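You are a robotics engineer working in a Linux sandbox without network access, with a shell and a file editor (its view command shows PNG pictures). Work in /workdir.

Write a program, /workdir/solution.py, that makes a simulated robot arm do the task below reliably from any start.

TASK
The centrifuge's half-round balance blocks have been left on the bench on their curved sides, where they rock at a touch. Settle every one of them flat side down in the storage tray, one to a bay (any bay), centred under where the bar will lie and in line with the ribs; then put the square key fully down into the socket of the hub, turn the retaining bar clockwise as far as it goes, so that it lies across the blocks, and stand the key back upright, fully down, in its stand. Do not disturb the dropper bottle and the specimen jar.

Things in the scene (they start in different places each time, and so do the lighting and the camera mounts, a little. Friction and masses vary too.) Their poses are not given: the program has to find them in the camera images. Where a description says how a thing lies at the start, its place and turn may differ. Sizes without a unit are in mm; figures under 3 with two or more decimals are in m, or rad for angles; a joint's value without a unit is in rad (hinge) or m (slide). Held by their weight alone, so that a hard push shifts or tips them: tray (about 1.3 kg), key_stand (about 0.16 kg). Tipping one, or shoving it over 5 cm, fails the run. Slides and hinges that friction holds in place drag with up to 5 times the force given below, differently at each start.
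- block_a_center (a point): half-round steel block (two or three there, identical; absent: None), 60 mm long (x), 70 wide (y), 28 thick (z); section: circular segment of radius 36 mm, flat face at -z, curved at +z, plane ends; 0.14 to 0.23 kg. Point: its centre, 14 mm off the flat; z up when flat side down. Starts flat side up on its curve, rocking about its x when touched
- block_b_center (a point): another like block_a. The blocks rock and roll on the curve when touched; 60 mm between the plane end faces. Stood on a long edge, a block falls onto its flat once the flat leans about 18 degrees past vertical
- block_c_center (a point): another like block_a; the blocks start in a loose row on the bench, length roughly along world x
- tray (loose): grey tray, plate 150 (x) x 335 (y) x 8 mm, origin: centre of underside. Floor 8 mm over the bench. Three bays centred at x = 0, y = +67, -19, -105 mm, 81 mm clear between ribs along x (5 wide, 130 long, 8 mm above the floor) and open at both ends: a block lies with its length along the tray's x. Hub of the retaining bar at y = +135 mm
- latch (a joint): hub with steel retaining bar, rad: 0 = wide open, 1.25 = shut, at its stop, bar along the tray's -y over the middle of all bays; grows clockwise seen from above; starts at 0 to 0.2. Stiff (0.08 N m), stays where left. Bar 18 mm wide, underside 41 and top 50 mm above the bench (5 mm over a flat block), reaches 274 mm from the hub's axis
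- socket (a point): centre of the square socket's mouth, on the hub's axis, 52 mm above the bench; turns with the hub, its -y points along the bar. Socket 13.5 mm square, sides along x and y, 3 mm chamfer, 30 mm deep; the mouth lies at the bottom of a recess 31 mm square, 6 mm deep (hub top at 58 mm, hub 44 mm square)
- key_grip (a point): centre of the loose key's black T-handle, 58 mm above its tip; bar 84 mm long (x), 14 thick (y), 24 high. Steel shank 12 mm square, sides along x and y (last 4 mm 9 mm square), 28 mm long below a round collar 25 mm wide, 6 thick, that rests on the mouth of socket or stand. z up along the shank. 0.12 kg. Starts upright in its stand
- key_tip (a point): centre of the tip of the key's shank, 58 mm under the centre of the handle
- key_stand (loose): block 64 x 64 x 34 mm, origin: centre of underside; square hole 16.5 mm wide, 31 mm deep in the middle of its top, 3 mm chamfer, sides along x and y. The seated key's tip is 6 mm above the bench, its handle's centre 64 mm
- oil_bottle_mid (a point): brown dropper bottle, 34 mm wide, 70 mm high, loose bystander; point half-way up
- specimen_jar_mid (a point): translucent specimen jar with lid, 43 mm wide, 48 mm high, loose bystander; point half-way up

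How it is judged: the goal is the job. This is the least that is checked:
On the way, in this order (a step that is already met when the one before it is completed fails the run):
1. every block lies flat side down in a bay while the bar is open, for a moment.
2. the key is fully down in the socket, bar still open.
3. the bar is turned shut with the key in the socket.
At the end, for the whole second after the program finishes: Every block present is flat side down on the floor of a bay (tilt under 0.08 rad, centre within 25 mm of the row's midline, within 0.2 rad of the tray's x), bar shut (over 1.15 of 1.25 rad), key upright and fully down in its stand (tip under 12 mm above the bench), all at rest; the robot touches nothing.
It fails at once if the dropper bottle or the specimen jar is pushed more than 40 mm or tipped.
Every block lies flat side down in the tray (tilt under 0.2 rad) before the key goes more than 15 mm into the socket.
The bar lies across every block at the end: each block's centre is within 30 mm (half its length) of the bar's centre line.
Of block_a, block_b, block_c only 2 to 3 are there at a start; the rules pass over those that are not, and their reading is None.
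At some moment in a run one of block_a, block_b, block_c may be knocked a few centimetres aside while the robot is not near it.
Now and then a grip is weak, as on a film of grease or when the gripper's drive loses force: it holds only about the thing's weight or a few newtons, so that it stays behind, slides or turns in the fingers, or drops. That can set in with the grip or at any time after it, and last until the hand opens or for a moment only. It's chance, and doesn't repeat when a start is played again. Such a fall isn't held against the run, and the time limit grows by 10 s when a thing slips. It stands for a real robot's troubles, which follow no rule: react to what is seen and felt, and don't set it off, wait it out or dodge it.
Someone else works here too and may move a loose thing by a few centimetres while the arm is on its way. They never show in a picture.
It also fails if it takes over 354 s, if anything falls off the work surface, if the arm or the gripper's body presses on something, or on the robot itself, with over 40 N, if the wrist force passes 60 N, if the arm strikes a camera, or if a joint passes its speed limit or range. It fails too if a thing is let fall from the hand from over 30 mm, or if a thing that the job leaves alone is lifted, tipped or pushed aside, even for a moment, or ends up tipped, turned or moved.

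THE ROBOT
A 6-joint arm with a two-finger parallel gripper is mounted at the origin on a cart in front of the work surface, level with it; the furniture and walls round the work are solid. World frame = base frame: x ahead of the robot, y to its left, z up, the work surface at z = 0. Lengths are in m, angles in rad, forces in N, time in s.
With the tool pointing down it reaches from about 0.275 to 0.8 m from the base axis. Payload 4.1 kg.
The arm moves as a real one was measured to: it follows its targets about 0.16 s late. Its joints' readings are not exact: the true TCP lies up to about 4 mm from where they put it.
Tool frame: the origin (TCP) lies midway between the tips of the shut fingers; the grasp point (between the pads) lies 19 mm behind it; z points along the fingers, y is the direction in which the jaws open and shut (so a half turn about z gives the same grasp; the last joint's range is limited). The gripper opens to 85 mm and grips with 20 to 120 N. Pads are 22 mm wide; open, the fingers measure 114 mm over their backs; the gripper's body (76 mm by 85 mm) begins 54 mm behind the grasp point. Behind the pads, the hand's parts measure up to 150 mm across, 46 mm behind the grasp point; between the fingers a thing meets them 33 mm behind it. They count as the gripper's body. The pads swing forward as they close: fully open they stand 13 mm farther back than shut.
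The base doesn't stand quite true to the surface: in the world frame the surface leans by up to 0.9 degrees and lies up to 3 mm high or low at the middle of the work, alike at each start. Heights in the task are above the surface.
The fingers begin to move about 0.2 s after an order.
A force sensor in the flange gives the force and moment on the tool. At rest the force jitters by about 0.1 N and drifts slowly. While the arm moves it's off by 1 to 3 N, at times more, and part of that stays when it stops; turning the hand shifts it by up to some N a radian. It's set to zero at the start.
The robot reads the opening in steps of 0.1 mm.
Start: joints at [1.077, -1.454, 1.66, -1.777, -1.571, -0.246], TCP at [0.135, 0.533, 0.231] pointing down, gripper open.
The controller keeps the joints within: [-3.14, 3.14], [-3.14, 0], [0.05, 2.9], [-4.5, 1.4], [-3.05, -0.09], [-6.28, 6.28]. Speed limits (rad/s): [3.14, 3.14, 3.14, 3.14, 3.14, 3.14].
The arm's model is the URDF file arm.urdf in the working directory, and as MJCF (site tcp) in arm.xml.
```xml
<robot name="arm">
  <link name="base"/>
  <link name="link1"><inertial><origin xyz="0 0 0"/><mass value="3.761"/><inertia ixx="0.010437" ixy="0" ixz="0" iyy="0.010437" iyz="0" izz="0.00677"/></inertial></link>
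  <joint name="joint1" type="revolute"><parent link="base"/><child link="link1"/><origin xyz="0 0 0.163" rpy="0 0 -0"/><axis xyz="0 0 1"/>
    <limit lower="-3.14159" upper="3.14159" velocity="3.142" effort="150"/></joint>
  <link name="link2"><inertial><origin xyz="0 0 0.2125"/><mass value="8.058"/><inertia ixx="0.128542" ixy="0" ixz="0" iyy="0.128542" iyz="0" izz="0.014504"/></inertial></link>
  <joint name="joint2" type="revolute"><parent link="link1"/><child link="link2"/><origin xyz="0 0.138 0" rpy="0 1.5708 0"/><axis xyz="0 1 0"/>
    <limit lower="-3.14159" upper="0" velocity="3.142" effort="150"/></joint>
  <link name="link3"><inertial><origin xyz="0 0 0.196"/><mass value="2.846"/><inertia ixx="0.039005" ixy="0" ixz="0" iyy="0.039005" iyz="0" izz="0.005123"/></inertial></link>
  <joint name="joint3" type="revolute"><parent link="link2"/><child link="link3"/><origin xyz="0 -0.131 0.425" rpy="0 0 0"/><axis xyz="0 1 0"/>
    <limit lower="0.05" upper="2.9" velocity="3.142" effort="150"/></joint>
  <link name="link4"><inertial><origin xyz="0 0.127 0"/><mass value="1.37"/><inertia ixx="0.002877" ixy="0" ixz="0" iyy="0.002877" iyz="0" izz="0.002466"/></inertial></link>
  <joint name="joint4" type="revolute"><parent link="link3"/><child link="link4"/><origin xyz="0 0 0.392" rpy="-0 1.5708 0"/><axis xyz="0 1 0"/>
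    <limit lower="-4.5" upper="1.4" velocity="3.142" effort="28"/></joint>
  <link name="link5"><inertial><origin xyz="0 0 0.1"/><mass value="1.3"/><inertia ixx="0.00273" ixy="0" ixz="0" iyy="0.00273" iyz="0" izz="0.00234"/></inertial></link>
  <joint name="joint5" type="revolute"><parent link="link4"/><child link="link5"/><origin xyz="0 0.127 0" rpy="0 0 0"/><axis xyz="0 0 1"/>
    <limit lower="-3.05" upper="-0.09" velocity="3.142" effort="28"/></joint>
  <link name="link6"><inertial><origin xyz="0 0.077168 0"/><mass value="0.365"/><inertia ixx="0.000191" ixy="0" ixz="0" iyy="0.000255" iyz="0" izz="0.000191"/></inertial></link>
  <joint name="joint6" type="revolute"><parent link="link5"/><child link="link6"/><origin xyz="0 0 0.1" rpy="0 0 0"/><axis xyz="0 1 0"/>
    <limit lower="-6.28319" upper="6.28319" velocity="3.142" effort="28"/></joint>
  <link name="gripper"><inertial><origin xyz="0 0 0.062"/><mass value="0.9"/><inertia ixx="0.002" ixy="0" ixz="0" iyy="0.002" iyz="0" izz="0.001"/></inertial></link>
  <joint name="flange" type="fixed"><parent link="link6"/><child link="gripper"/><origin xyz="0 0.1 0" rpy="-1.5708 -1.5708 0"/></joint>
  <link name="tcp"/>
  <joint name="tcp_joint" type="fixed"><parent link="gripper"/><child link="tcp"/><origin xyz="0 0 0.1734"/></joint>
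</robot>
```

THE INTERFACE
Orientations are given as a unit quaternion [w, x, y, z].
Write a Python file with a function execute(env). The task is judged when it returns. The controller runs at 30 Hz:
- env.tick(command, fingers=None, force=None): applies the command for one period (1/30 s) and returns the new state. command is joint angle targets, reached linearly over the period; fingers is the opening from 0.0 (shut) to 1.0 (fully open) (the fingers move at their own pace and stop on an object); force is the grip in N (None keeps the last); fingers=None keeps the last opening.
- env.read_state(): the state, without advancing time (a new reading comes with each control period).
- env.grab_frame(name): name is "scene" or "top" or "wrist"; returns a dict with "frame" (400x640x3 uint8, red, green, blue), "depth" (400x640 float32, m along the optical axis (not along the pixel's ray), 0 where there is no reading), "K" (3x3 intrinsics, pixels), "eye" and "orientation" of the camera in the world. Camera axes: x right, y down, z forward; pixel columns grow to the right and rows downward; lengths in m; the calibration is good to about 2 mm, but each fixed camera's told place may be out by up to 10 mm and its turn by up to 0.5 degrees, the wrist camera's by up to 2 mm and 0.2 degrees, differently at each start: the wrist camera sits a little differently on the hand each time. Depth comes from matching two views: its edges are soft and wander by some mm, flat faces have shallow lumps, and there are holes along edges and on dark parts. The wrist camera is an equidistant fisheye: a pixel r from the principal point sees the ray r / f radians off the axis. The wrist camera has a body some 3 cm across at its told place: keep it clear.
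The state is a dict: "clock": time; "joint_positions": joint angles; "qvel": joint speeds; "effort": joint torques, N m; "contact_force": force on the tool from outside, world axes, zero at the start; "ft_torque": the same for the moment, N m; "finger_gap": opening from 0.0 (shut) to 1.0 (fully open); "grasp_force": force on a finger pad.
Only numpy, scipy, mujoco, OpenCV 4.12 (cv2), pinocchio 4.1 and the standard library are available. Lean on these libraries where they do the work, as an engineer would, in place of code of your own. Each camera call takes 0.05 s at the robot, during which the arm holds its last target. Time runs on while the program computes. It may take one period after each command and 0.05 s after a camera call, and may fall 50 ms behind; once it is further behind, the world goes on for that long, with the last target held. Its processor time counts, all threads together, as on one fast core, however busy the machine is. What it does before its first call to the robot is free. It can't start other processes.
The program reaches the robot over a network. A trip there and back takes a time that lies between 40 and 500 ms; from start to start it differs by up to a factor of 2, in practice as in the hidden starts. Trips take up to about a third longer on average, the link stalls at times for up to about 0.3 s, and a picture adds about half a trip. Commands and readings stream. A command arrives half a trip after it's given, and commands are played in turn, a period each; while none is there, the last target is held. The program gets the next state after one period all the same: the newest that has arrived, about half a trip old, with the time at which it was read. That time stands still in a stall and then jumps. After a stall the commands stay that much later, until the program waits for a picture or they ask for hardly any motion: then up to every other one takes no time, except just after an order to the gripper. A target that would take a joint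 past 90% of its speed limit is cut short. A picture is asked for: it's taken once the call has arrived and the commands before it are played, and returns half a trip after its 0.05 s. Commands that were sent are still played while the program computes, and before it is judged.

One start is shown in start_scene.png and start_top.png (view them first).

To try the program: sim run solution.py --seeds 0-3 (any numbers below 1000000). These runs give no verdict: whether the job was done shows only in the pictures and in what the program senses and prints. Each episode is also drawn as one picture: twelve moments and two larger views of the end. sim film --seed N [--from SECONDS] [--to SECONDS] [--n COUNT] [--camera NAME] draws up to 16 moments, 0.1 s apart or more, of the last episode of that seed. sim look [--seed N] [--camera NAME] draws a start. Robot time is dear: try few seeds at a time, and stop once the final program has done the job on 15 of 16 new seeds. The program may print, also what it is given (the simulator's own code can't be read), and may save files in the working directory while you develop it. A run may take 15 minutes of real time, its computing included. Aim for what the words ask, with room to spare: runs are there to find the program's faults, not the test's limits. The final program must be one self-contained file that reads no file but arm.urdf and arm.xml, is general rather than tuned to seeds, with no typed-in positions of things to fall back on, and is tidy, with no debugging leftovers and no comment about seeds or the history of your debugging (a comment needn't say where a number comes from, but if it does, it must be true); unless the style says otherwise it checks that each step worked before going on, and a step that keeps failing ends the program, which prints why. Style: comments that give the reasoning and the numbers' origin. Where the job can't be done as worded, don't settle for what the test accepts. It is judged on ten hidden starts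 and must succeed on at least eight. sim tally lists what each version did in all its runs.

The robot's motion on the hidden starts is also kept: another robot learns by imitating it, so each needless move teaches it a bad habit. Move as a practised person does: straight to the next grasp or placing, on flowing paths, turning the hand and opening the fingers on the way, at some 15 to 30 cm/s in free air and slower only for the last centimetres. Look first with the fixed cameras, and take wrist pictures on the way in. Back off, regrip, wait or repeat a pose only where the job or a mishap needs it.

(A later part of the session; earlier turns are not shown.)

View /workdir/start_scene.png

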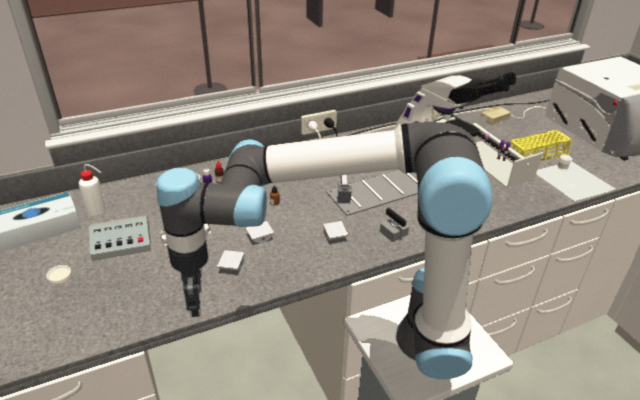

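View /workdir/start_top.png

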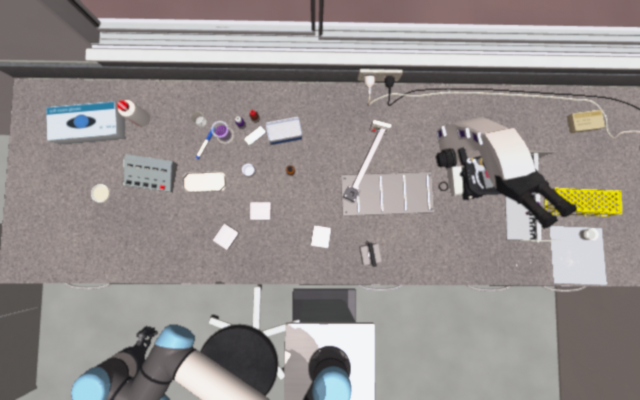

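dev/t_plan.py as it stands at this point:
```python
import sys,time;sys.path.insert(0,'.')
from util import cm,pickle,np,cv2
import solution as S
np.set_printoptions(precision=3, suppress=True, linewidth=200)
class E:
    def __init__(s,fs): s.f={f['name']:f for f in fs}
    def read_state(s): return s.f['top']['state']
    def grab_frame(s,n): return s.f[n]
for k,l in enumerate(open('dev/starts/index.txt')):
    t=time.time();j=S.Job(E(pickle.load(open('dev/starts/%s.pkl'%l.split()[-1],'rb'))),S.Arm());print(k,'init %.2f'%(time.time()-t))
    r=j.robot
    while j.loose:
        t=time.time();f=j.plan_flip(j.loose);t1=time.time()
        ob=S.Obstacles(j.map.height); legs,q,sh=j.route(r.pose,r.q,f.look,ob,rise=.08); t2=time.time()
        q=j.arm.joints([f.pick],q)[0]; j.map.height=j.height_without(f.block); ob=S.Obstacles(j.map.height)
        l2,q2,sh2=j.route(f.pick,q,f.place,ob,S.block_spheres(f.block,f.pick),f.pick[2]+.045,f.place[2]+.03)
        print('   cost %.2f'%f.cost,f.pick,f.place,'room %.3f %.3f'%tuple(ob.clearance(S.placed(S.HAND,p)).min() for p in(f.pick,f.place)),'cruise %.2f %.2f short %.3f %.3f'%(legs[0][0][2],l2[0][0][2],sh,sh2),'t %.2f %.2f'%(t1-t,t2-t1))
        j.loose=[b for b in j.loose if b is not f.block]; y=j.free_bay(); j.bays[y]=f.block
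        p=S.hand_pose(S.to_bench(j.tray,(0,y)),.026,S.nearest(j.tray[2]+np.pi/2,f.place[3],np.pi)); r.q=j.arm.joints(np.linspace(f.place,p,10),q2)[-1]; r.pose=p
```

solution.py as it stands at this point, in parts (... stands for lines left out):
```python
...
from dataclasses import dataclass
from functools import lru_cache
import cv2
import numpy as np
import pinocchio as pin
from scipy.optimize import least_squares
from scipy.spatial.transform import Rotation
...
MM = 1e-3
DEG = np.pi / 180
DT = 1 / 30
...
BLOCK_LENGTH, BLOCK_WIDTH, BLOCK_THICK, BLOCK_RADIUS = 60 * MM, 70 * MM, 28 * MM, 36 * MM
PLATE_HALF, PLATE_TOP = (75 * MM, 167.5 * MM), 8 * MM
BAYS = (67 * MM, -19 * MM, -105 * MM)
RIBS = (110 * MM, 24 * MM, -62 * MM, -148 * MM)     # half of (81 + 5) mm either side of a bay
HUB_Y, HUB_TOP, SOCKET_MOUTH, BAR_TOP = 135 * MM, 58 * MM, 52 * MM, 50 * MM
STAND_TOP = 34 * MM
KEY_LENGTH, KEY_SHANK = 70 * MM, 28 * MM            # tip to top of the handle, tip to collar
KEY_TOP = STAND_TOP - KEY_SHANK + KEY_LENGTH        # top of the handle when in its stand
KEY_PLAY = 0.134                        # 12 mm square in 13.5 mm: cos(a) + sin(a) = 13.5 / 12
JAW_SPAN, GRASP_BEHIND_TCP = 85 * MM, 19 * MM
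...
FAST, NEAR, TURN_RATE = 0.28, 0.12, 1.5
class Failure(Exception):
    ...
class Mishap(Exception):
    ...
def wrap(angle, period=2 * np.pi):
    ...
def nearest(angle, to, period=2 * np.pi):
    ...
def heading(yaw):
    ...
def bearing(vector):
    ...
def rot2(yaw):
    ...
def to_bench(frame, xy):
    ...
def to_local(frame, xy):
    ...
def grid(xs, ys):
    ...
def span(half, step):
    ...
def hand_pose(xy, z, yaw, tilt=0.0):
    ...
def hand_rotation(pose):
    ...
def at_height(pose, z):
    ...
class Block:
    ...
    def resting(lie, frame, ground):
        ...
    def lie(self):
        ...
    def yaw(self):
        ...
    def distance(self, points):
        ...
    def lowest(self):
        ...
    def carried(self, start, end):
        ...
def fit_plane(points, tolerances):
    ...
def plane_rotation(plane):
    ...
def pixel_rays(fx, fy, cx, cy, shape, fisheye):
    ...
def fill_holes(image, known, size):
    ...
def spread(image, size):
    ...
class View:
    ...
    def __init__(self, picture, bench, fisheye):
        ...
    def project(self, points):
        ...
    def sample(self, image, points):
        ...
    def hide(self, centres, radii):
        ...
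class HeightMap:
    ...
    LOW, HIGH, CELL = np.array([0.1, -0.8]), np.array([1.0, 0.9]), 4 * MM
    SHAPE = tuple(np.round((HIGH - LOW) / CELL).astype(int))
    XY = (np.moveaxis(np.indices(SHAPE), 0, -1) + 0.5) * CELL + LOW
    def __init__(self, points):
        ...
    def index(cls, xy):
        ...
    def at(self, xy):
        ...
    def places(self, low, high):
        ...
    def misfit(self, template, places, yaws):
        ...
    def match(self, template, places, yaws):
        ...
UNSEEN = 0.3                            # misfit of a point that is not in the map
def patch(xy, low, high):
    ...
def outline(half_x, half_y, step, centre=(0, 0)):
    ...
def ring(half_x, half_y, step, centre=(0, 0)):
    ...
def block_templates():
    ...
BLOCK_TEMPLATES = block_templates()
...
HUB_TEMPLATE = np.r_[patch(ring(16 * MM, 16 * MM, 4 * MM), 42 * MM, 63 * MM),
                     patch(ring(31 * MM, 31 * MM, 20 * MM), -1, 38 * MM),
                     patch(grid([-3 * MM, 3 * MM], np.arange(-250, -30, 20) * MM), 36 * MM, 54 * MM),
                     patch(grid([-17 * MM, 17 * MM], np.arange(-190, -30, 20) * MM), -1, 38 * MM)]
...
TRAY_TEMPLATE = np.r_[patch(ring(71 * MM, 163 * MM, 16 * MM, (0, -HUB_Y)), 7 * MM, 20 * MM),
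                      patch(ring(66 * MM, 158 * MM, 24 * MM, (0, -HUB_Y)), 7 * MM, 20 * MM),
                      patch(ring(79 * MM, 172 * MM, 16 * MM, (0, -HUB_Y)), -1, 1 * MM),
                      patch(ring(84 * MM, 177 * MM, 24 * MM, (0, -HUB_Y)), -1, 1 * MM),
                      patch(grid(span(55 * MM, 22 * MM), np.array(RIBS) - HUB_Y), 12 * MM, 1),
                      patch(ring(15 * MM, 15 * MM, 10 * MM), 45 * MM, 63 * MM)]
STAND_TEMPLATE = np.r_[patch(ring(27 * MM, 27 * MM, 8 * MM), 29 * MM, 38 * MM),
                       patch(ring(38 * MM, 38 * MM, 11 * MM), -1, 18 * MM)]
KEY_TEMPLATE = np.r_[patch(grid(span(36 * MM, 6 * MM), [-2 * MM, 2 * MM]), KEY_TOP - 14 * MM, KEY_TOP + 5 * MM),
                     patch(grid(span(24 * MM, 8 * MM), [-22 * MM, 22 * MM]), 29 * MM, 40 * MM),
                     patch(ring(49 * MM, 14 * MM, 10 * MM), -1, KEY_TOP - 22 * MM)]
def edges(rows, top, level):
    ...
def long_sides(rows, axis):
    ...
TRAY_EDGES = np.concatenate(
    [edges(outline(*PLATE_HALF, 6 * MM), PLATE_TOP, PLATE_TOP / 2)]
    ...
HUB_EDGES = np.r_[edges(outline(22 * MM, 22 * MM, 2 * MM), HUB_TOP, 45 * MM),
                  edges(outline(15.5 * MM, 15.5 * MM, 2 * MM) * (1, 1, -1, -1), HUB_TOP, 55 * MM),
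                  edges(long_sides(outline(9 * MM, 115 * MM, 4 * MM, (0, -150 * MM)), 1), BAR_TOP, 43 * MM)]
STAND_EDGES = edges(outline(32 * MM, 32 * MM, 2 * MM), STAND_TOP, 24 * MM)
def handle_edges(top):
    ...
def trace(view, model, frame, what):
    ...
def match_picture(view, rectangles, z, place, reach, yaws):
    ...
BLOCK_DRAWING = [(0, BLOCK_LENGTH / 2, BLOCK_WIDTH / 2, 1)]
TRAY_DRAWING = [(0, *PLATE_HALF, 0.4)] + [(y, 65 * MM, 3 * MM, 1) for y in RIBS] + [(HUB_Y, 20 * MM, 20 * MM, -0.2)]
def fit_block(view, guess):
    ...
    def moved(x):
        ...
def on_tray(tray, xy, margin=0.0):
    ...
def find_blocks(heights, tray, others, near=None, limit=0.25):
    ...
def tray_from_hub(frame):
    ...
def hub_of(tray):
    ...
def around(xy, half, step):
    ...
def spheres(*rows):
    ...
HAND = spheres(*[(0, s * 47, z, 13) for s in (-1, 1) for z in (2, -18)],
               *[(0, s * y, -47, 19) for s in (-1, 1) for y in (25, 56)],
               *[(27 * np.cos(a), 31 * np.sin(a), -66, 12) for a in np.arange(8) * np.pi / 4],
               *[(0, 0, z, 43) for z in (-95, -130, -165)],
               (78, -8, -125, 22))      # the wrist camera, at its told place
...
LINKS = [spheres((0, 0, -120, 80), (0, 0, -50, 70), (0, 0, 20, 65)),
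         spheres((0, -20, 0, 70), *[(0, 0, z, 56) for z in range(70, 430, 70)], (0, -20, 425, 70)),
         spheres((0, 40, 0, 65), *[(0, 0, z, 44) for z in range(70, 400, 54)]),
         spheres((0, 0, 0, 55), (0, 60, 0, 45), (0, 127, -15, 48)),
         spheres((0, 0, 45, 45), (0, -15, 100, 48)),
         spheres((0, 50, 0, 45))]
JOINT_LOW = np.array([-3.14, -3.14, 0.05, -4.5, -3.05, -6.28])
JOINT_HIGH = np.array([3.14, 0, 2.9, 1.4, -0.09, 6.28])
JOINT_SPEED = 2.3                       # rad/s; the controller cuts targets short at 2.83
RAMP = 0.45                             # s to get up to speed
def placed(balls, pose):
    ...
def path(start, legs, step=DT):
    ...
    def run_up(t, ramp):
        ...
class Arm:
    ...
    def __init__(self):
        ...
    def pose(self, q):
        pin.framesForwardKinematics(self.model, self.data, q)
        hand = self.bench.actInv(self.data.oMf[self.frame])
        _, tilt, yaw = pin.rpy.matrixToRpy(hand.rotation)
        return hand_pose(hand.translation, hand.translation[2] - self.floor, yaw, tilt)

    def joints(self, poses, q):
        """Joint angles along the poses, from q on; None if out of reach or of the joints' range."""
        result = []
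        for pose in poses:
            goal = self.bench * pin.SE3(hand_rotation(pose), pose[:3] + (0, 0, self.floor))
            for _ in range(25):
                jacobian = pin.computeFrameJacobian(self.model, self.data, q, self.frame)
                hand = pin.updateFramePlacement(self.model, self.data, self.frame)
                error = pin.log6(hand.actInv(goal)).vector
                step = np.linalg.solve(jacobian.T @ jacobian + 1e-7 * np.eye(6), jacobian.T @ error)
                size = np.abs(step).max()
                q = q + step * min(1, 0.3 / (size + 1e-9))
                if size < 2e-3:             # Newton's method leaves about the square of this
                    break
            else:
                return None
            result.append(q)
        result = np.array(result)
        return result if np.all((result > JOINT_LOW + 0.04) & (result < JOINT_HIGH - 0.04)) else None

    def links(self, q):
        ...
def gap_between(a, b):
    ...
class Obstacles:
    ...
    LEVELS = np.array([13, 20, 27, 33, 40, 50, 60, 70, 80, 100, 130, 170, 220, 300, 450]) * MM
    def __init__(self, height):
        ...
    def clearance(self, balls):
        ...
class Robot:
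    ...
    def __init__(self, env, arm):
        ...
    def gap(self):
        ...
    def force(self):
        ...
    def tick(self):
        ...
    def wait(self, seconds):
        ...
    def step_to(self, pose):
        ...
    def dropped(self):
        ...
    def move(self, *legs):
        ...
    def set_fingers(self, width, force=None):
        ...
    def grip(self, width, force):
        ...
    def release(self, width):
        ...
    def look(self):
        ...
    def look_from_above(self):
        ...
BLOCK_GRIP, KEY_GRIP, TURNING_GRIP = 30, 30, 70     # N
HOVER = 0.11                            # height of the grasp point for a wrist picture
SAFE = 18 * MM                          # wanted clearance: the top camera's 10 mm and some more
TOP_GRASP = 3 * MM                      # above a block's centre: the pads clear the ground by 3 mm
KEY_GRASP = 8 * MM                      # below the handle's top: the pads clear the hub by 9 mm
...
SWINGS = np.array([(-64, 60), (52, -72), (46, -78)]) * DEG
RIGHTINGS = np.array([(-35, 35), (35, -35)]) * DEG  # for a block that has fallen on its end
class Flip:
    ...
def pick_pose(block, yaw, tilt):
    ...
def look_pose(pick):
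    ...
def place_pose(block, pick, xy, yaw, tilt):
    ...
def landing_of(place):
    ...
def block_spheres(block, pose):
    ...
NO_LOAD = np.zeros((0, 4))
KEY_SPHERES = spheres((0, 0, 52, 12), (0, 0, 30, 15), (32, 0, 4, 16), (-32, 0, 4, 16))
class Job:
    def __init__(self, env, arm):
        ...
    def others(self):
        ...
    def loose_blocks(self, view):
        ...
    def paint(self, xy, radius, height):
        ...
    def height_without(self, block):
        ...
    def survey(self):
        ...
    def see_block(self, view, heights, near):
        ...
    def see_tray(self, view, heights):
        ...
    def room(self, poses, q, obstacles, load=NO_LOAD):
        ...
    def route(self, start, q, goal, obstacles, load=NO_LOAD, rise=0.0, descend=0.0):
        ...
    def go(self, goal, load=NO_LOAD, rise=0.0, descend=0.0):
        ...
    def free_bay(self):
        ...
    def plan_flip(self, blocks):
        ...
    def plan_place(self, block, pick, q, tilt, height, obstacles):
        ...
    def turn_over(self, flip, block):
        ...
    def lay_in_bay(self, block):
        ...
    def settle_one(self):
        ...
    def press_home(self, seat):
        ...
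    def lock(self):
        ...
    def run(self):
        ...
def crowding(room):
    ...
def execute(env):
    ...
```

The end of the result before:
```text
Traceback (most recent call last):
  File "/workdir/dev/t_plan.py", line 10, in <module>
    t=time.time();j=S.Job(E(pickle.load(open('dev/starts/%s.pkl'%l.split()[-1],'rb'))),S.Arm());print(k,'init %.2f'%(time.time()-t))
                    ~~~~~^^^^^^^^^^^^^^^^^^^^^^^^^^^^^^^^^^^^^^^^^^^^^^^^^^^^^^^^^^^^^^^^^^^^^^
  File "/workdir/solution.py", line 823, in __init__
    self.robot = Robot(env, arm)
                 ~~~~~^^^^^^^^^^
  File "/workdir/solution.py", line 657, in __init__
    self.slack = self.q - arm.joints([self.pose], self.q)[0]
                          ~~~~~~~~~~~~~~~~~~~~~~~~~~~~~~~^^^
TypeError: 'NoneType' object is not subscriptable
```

```bash
cd /workdir; python3 - <<'E'
s=open('solution.py').read()
s=s.replace('''                hand = pin.updateFramePlacement(self.model, self.data, self.frame)
                error = pin.log6(hand.actInv(goal)).vector
''','''                pin.framesForwardKinematics(self.model, self.data, q)
                error = pin.log6(self.data.oMf[self.frame].actInv(goal)).vector
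''')
open('solution.py','w').write(s)
E
wc -l solution.py; python3 dev/t_plan.py
```

```text
1131 solution.py
0 init 0.13
   cost 0.30 [ 0.516  0.309  0.023  1.571 -1.117] [0.516 0.297 0.043 1.571 1.047] room 0.050 0.031 cruise 0.25 0.07 short 0.000 0.000 t 0.04 0.01
   cost 0.66 [0.413 0.388 0.023 0.371 0.908] [ 0.426  0.283  0.043  1.156 -1.257] room 0.065 0.160 cruise 0.08 0.07 short 0.000 0.000 t 0.07 0.01
1 init 0.11
   cost 0.83 [0.519 0.245 0.023 3.192 0.908] [ 0.532  0.221  0.043  2.407 -1.257] room 0.109 0.021 cruise 0.25 0.07 short 0.000 0.000 t 0.08 0.01
Traceback (most recent call last):
  File "/workdir/dev/t_plan.py", line 17, in <module>
    print('   cost %.2f'%f.cost,f.pick,f.place,'room %.3f %.3f'%tuple(ob.clearance(S.placed(S.HAND,p)).min() for p in(f.pick,f.place)),'cruise %.2f %.2f short %.3f %.3f'%(legs[0][0][2],l2[0][0][2],sh,sh2),'t %.2f %.2f'%(t1-t,t2-t1))
                                                                                                                                                                                         ~~^^^
TypeError: 'NoneType' object is not subscriptable
```

```bash
cd /workdir; sed -i 's/^        q=j.arm.joints(\[f.pick\],q)/        if legs is None:\n            print("NOROUTE",r.pose,r.q,f.look)\n            ps=S.path(r.pose,[(S.at_height(r.pose,.11),.28),(f.look,.28)],.3);q=r.q\n            for p in ps:\n                qq=j.arm.joints([p],q)\n                if qq is None: print(p,None);break\n                q=qq[0];L=j.arm.links(q);h=S.placed(S.HAND,p);w=np.concatenate(L[3:]);print(p,q,S.gap_between(np.r_[h,w],np.concatenate(L[:2])),S.gap_between(h,L[2]),np.min(w[:,2]-w[:,3]))\n            break\n&/' dev/t_plan.py; python3 dev/t_plan.py
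```

```text
0 init 0.12
   cost 0.30 [ 0.516  0.309  0.023  1.571 -1.117] [0.516 0.297 0.043 1.571 1.047] room 0.050 0.031 cruise 0.25 0.07 short 0.000 0.000 t 0.04 0.01
   cost 0.66 [0.413 0.388 0.023 0.371 0.908] [ 0.426  0.283  0.043  1.156 -1.257] room 0.065 0.160 cruise 0.08 0.07 short 0.000 0.000 t 0.07 0.01
1 init 0.11
   cost 0.83 [0.519 0.245 0.023 3.192 0.908] [ 0.532  0.221  0.043  2.407 -1.257] room 0.109 0.021 cruise 0.25 0.07 short 0.000 0.000 t 0.08 0.01
Traceback (most recent call last):
  File "/workdir/dev/t_plan.py", line 25, in <module>
    print('   cost %.2f'%f.cost,f.pick,f.place,'room %.3f %.3f'%tuple(ob.clearance(S.placed(S.HAND,p)).min() for p in(f.pick,f.place)),'cruise %.2f %.2f short %.3f %.3f'%(legs[0][0][2],l2[0][0][2],sh,sh2),'t %.2f %.2f'%(t1-t,t2-t1))
                                                                                                                                                                                         ~~^^^
TypeError: 'NoneType' object is not subscriptable
```

```bash
cd /workdir; python3 - <<'E'
t=open('dev/t_plan.py').read()
a=t.index('        if legs is None');b=t.index('        q=j.arm.joints([f.pick]')
t=t[:a]+'        if legs is None: diag(j,r.pose,r.q,f.look);break\n'+t[b:]
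t=t.replace("        print('   cost","        if l2 is None: diag(j,f.pick,q,f.place);break\n        print('   cost")
t=t.replace("class E:",'''def diag(j,a,q,b):
    print('NOROUTE',a,b)
    for p in S.path(a,[(S.at_height(a,.11),.28),(b,.28)],.3):
        qq=j.arm.joints([p],q)
        if qq is None: print(p,None);break
        q=qq[0];L=j.arm.links(q);h=S.placed(S.HAND,p);w=np.concatenate(L[3:]);print(p,q,np.array([S.gap_between(np.r_[h,w],np.concatenate(L[:2])),S.gap_between(h,L[2]),np.min(w[:,2]-w[:,3])]))
class E:''')
open('dev/t_plan.py','w').write(t)
E
python3 dev/t_plan.py
```

```text
0 init 0.16
   cost 0.30 [ 0.516  0.309  0.023  1.571 -1.117] [0.516 0.297 0.043 1.571 1.047] room 0.050 0.031 cruise 0.25 0.07 short 0.000 0.000 t 0.04 0.01
   cost 0.66 [0.413 0.388 0.023 0.371 0.908] [ 0.426  0.283  0.043  1.156 -1.257] room 0.065 0.160 cruise 0.08 0.07 short 0.000 0.000 t 0.07 0.01
1 init 0.12
   cost 0.83 [0.519 0.245 0.023 3.192 0.908] [ 0.532  0.221  0.043  2.407 -1.257] room 0.109 0.021 cruise 0.25 0.07 short 0.000 0.000 t 0.08 0.01
NOROUTE [0.511 0.45  0.023 4.152 0.908] [ 0.518  0.361  0.043  4.545 -1.257]
[0.511 0.45  0.05  4.152 0.908] [ 0.328 -0.927  2.118 -3.557 -1.048 -3.603] [0.229 0.126 0.078]
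[0.511 0.447 0.104 4.164 0.846] [ 0.333 -1.095  2.101 -3.306 -1.072 -3.639] [0.229 0.125 0.149]
[0.512 0.432 0.096 4.233 0.462] [ 0.384 -1.176  1.914 -2.682 -1.274 -3.795] [0.254 0.114 0.234]
[0.514 0.413 0.083 4.314 0.019] [ 0.467 -1.083  1.615 -2.129 -1.557 -3.846] [0.262 0.088 0.242]
[ 0.515  0.395  0.069  4.394 -0.424] [ 0.552 -0.891  1.298 -1.658 -1.839 -3.797] [0.259 0.059 0.21 ]
[ 0.516  0.377  0.055  4.474 -0.866] [ 0.619 -0.653  0.988 -1.19  -2.093 -3.652] [0.26  0.033 0.143]
[ 0.518  0.362  0.045  4.538 -1.219] [ 0.655 -0.436  0.733 -0.77  -2.259 -3.447] [0.264 0.014 0.07 ]
[ 0.518  0.361  0.043  4.545 -1.257] [ 0.657 -0.411  0.704 -0.721 -2.273 -3.419] [0.265 0.011 0.062]
2 init 0.11
   cost 0.45 [ 0.524  0.152  0.023  1.891 -1.117] [0.52  0.139 0.043 1.891 1.047] room 0.083 0.029 cruise 0.25 0.07 short 0.000 0.000 t 0.06 0.01
   cost 0.25 [ 0.528  0.318  0.023  1.411 -1.117] [0.53  0.28  0.043 1.411 1.047] room 0.099 0.027 cruise 0.08 0.07 short 0.000 0.000 t 0.02 0.01
3 init 0.12
   cost 0.25 [ 0.369  0.289  0.023  1.251 -1.117] [0.398 0.251 0.043 1.251 1.047] room 0.038 0.061 cruise 0.25 0.07 short 0.000 0.000 t 0.04 0.01
   cost 0.58 [0.603 0.207 0.023 1.491 0.803] [ 0.502  0.194  0.043  1.491 -1.361] room 0.014 0.019 cruise 0.08 0.07 short 0.000 0.000 t 0.03 0.01
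4 init 0.14
   cost 0.54 [0.452 0.069 0.023 1.571 0.908] [ 0.527  0.081  0.043  1.571 -1.257] room 0.052 0.021 cruise 0.25 0.07 short 0.000 0.000 t 0.11 0.01
   cost 0.72 [0.606 0.152 0.023 4.232 0.908] [ 0.562  0.139  0.043  4.232 -1.257] room 0.023 0.029 cruise 0.08 0.07 short 0.000 0.000 t 0.12 0.01
   cost 0.79 [ 0.498  0.303  0.023  2.931 -1.117] [0.511 0.281 0.043 2.931 1.047] room 0.025 0.115 cruise 0.08 0.07 short 0.000 0.000 t 0.09 0.01
5 init 0.11
   cost 0.31 [ 0.42   0.097  0.023  1.411 -1.117] [0.422 0.085 0.043 1.411 1.047] room 0.046 0.044 cruise 0.25 0.07 short 0.000 0.000 t 0.03 0.01
   cost 0.33 [0.566 0.108 0.023 1.251 0.908] [ 0.562  0.121  0.043  1.251 -1.257] room 0.021 0.036 cruise 0.08 0.07 short 0.000 0.000 t 0.02 0.01
6 init 0.10
   cost 0.84 [0.553 0.291 0.023 3.192 0.908] [ 0.541  0.267  0.043  3.978 -1.257] room 0.085 0.025 cruise 0.25 0.07 short 0.000 0.000 t 0.08 0.01
   cost 0.73 [0.527 0.092 0.023 3.011 0.908] [ 0.515  0.09   0.043  1.833 -1.257] room 0.063 0.027 cruise 0.08 0.07 short 0.000 0.000 t 0.04 0.01
7 init 0.11
   cost 0.33 [ 0.507  0.248  0.023  1.091 -1.117] [0.513 0.234 0.043 1.091 1.047] room 0.017 0.036 cruise 0.25 0.07 short 0.000 0.000 t 0.04 0.01
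   cost 0.23 [ 0.565  0.114  0.023  1.011 -1.117] [0.572 0.1   0.043 1.403 1.047] room 0.018 0.044 cruise 0.08 0.07 short 0.000 0.000 t 0.03 0.01
8 init 0.12
   cost 0.27 [ 0.372  0.237  0.023  1.571 -1.117] [0.397 0.2   0.043 1.571 1.047] room 0.035 0.029 cruise 0.25 0.07 short 0.000 0.000 t 0.05 0.01
   cost 0.39 [ 0.526  0.174  0.023  2.451 -1.117] [0.516 0.157 0.043 2.451 1.047] room 0.052 0.098 cruise 0.08 0.07 short 0.000 0.000 t 0.03 0.01
9 init 0.12
   cost 0.37 [ 0.477  0.195  0.023  1.651 -1.117] [0.476 0.183 0.043 1.651 1.047] room 0.015 0.061 cruise 0.25 0.07 short 0.004 0.000 t 0.07 0.02
   cost 0.28 [ 0.578  0.33   0.023  1.971 -1.117] [0.573 0.317 0.043 1.971 1.047] room 0.041 0.054 cruise 0.08 0.07 short 0.000 0.000 t 0.05 0.01
   cost 0.48 [ 0.514  0.029  0.023  0.611 -1.117] [0.5   0.012 0.043 0.611 1.047] room 0.021 0.043 cruise 0.08 0.07 short 0.000 0.000 t 0.04 0.01
10 init 0.12
   cost 0.27 [ 0.422  0.281  0.023  1.571 -1.117] [0.422 0.269 0.043 1.571 1.047] room 0.020 0.081 cruise 0.25 0.07 short 0.000 0.000 t 0.06 0.01
   cost 0.24 [ 0.483  0.123  0.023  1.491 -1.117] [0.484 0.061 0.043 1.491 1.047] room 0.014 0.031 cruise 0.08 0.07 short 0.000 0.000 t 0.05 0.01
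   cost 0.41 [0.585 0.167 0.023 1.651 0.908] [ 0.536  0.079  0.043  1.651 -1.257] room 0.057 0.021 cruise 0.08 0.07 short 0.000 0.000 t 0.04 0.01
11 init 0.12
   cost 0.30 [ 0.476  0.203  0.023  1.171 -1.117] [0.481 0.19  0.043 1.171 1.047] room 0.110 0.020 cruise 0.25 0.07 short 0.000 0.000 t 0.04 0.01
   cost 0.33 [ 0.604  0.307  0.023  1.651 -1.117] [0.602 0.295 0.043 1.651 1.047] room 0.036 0.031 cruise 0.08 0.07 short 0.000 0.000 t 0.03 0.01
12 init 0.14
   cost 0.30 [ 0.534  0.423  0.023  1.571 -1.117] [0.534 0.386 0.043 1.571 1.047] room 0.016 0.032 cruise 0.25 0.07 short 0.000 0.000 t 0.04 0.01
   cost 0.48 [ 0.43   0.338  0.023  2.451 -1.117] [0.445 0.322 0.043 2.451 1.047] room 0.028 0.090 cruise 0.08 0.07 short 0.000 0.000 t 0.09 0.01
   cost 0.62 [ 0.521  0.171  0.023  3.091 -1.117] [0.533 0.172 0.043 3.091 1.047] room 0.021 0.031 cruise 0.08 0.07 short 0.000 0.000 t 0.09 0.01
13 init 0.13
   cost 0.26 [ 0.489  0.261  0.023  1.491 -1.117] [0.49  0.249 0.043 1.491 1.047] room 0.022 0.025 cruise 0.25 0.07 short 0.000 0.000 t 0.05 0.01
   cost 0.48 [ 0.559  0.101  0.023  2.771 -1.117] [0.547 0.08  0.043 2.378 1.047] room 0.022 0.081 cruise 0.08 0.07 short 0.000 0.000 t 0.06 0.01
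   cost 1.97 [0.543 0.45  0.023 4.392 0.803] [ 0.522  0.262  0.043  4.392 -1.361] room 0.003 0.045 cruise 0.08 0.07 short 0.000 0.000 t 0.03 0.01
14 init 0.13
   cost 0.46 [0.48  0.298 0.023 1.171 0.908] [ 0.4    0.086  0.043  1.171 -1.257] room 0.025 0.018 cruise 0.25 0.14 short 0.029 0.000 t 0.06 0.02
   cost 0.50 [ 0.445  0.171  0.023  2.771 -1.117] [0.458 0.151 0.043 2.771 1.047] room 0.060 0.079 cruise 0.08 0.07 short 0.000 0.000 t 0.04 0.01
15 init 0.12
   cost 0.56 [ 0.558  0.186  0.023  2.211 -1.117] [0.575 0.146 0.043 2.211 1.047] room 0.022 0.058 cruise 0.25 0.07 short 0.000 0.000 t 0.05 0.01
   cost 0.63 [0.509 0.02  0.023 0.211 0.908] [ 0.497  0.017  0.043  0.603 -1.257] room 0.014 0.029 cruise 0.08 0.07 short 0.000 0.000 t 0.06 0.01
16 init 0.12
   cost 0.36 [ 0.483  0.472  0.023  1.971 -1.117] [0.478 0.459 0.043 1.971 1.047] room 0.059 0.037 cruise 0.25 0.07 short 0.000 0.000 t 0.05 0.01
   cost 0.33 [ 0.476  0.098  0.023  1.171 -1.117] [0.456 0.085 0.043 1.171 1.047] room 0.013 0.035 cruise 0.08 0.07 short 0.000 0.000 t 0.04 0.01
17 init 0.13
   cost 0.51 [ 0.35   0.318  0.023  2.531 -1.117] [0.389 0.276 0.043 2.531 1.047] room 0.151 0.211 cruise 0.25 0.07 short 0.000 0.000 t 0.09 0.01
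   cost 0.57 [ 0.466  0.012  0.023  3.592 -1.117] [0.479 0.006 0.043 3.592 1.047] room 0.031 0.050 cruise 0.08 0.07 short 0.000 0.000 t 0.06 0.01
18 init 0.12
   cost 0.57 [ 0.444  0.418  0.023  2.611 -1.117] [0.458 0.399 0.043 2.611 1.047] room 0.084 0.126 cruise 0.25 0.07 short 0.000 0.000 t 0.10 0.01
   cost 0.63 [ 0.451  0.005  0.023 -0.051  0.908] [ 0.438 -0.019  0.043  0.735 -1.257] room 0.026 0.045 cruise 0.08 0.07 short 0.000 0.000 t 0.04 0.01
19 init 0.11
   cost 0.30 [ 0.448  0.369  0.023  1.731 -1.117] [0.471 0.332 0.043 1.731 1.047] room 0.051 0.085 cruise 0.25 0.07 short 0.000 0.000 t 0.03 0.01
   cost 0.11 [ 0.565  0.174  0.023  1.491 -1.117] [0.566 0.161 0.043 1.491 1.047] room 0.032 0.055 cruise 0.08 0.07 short 0.000 0.000 t 0.03 0.01
```

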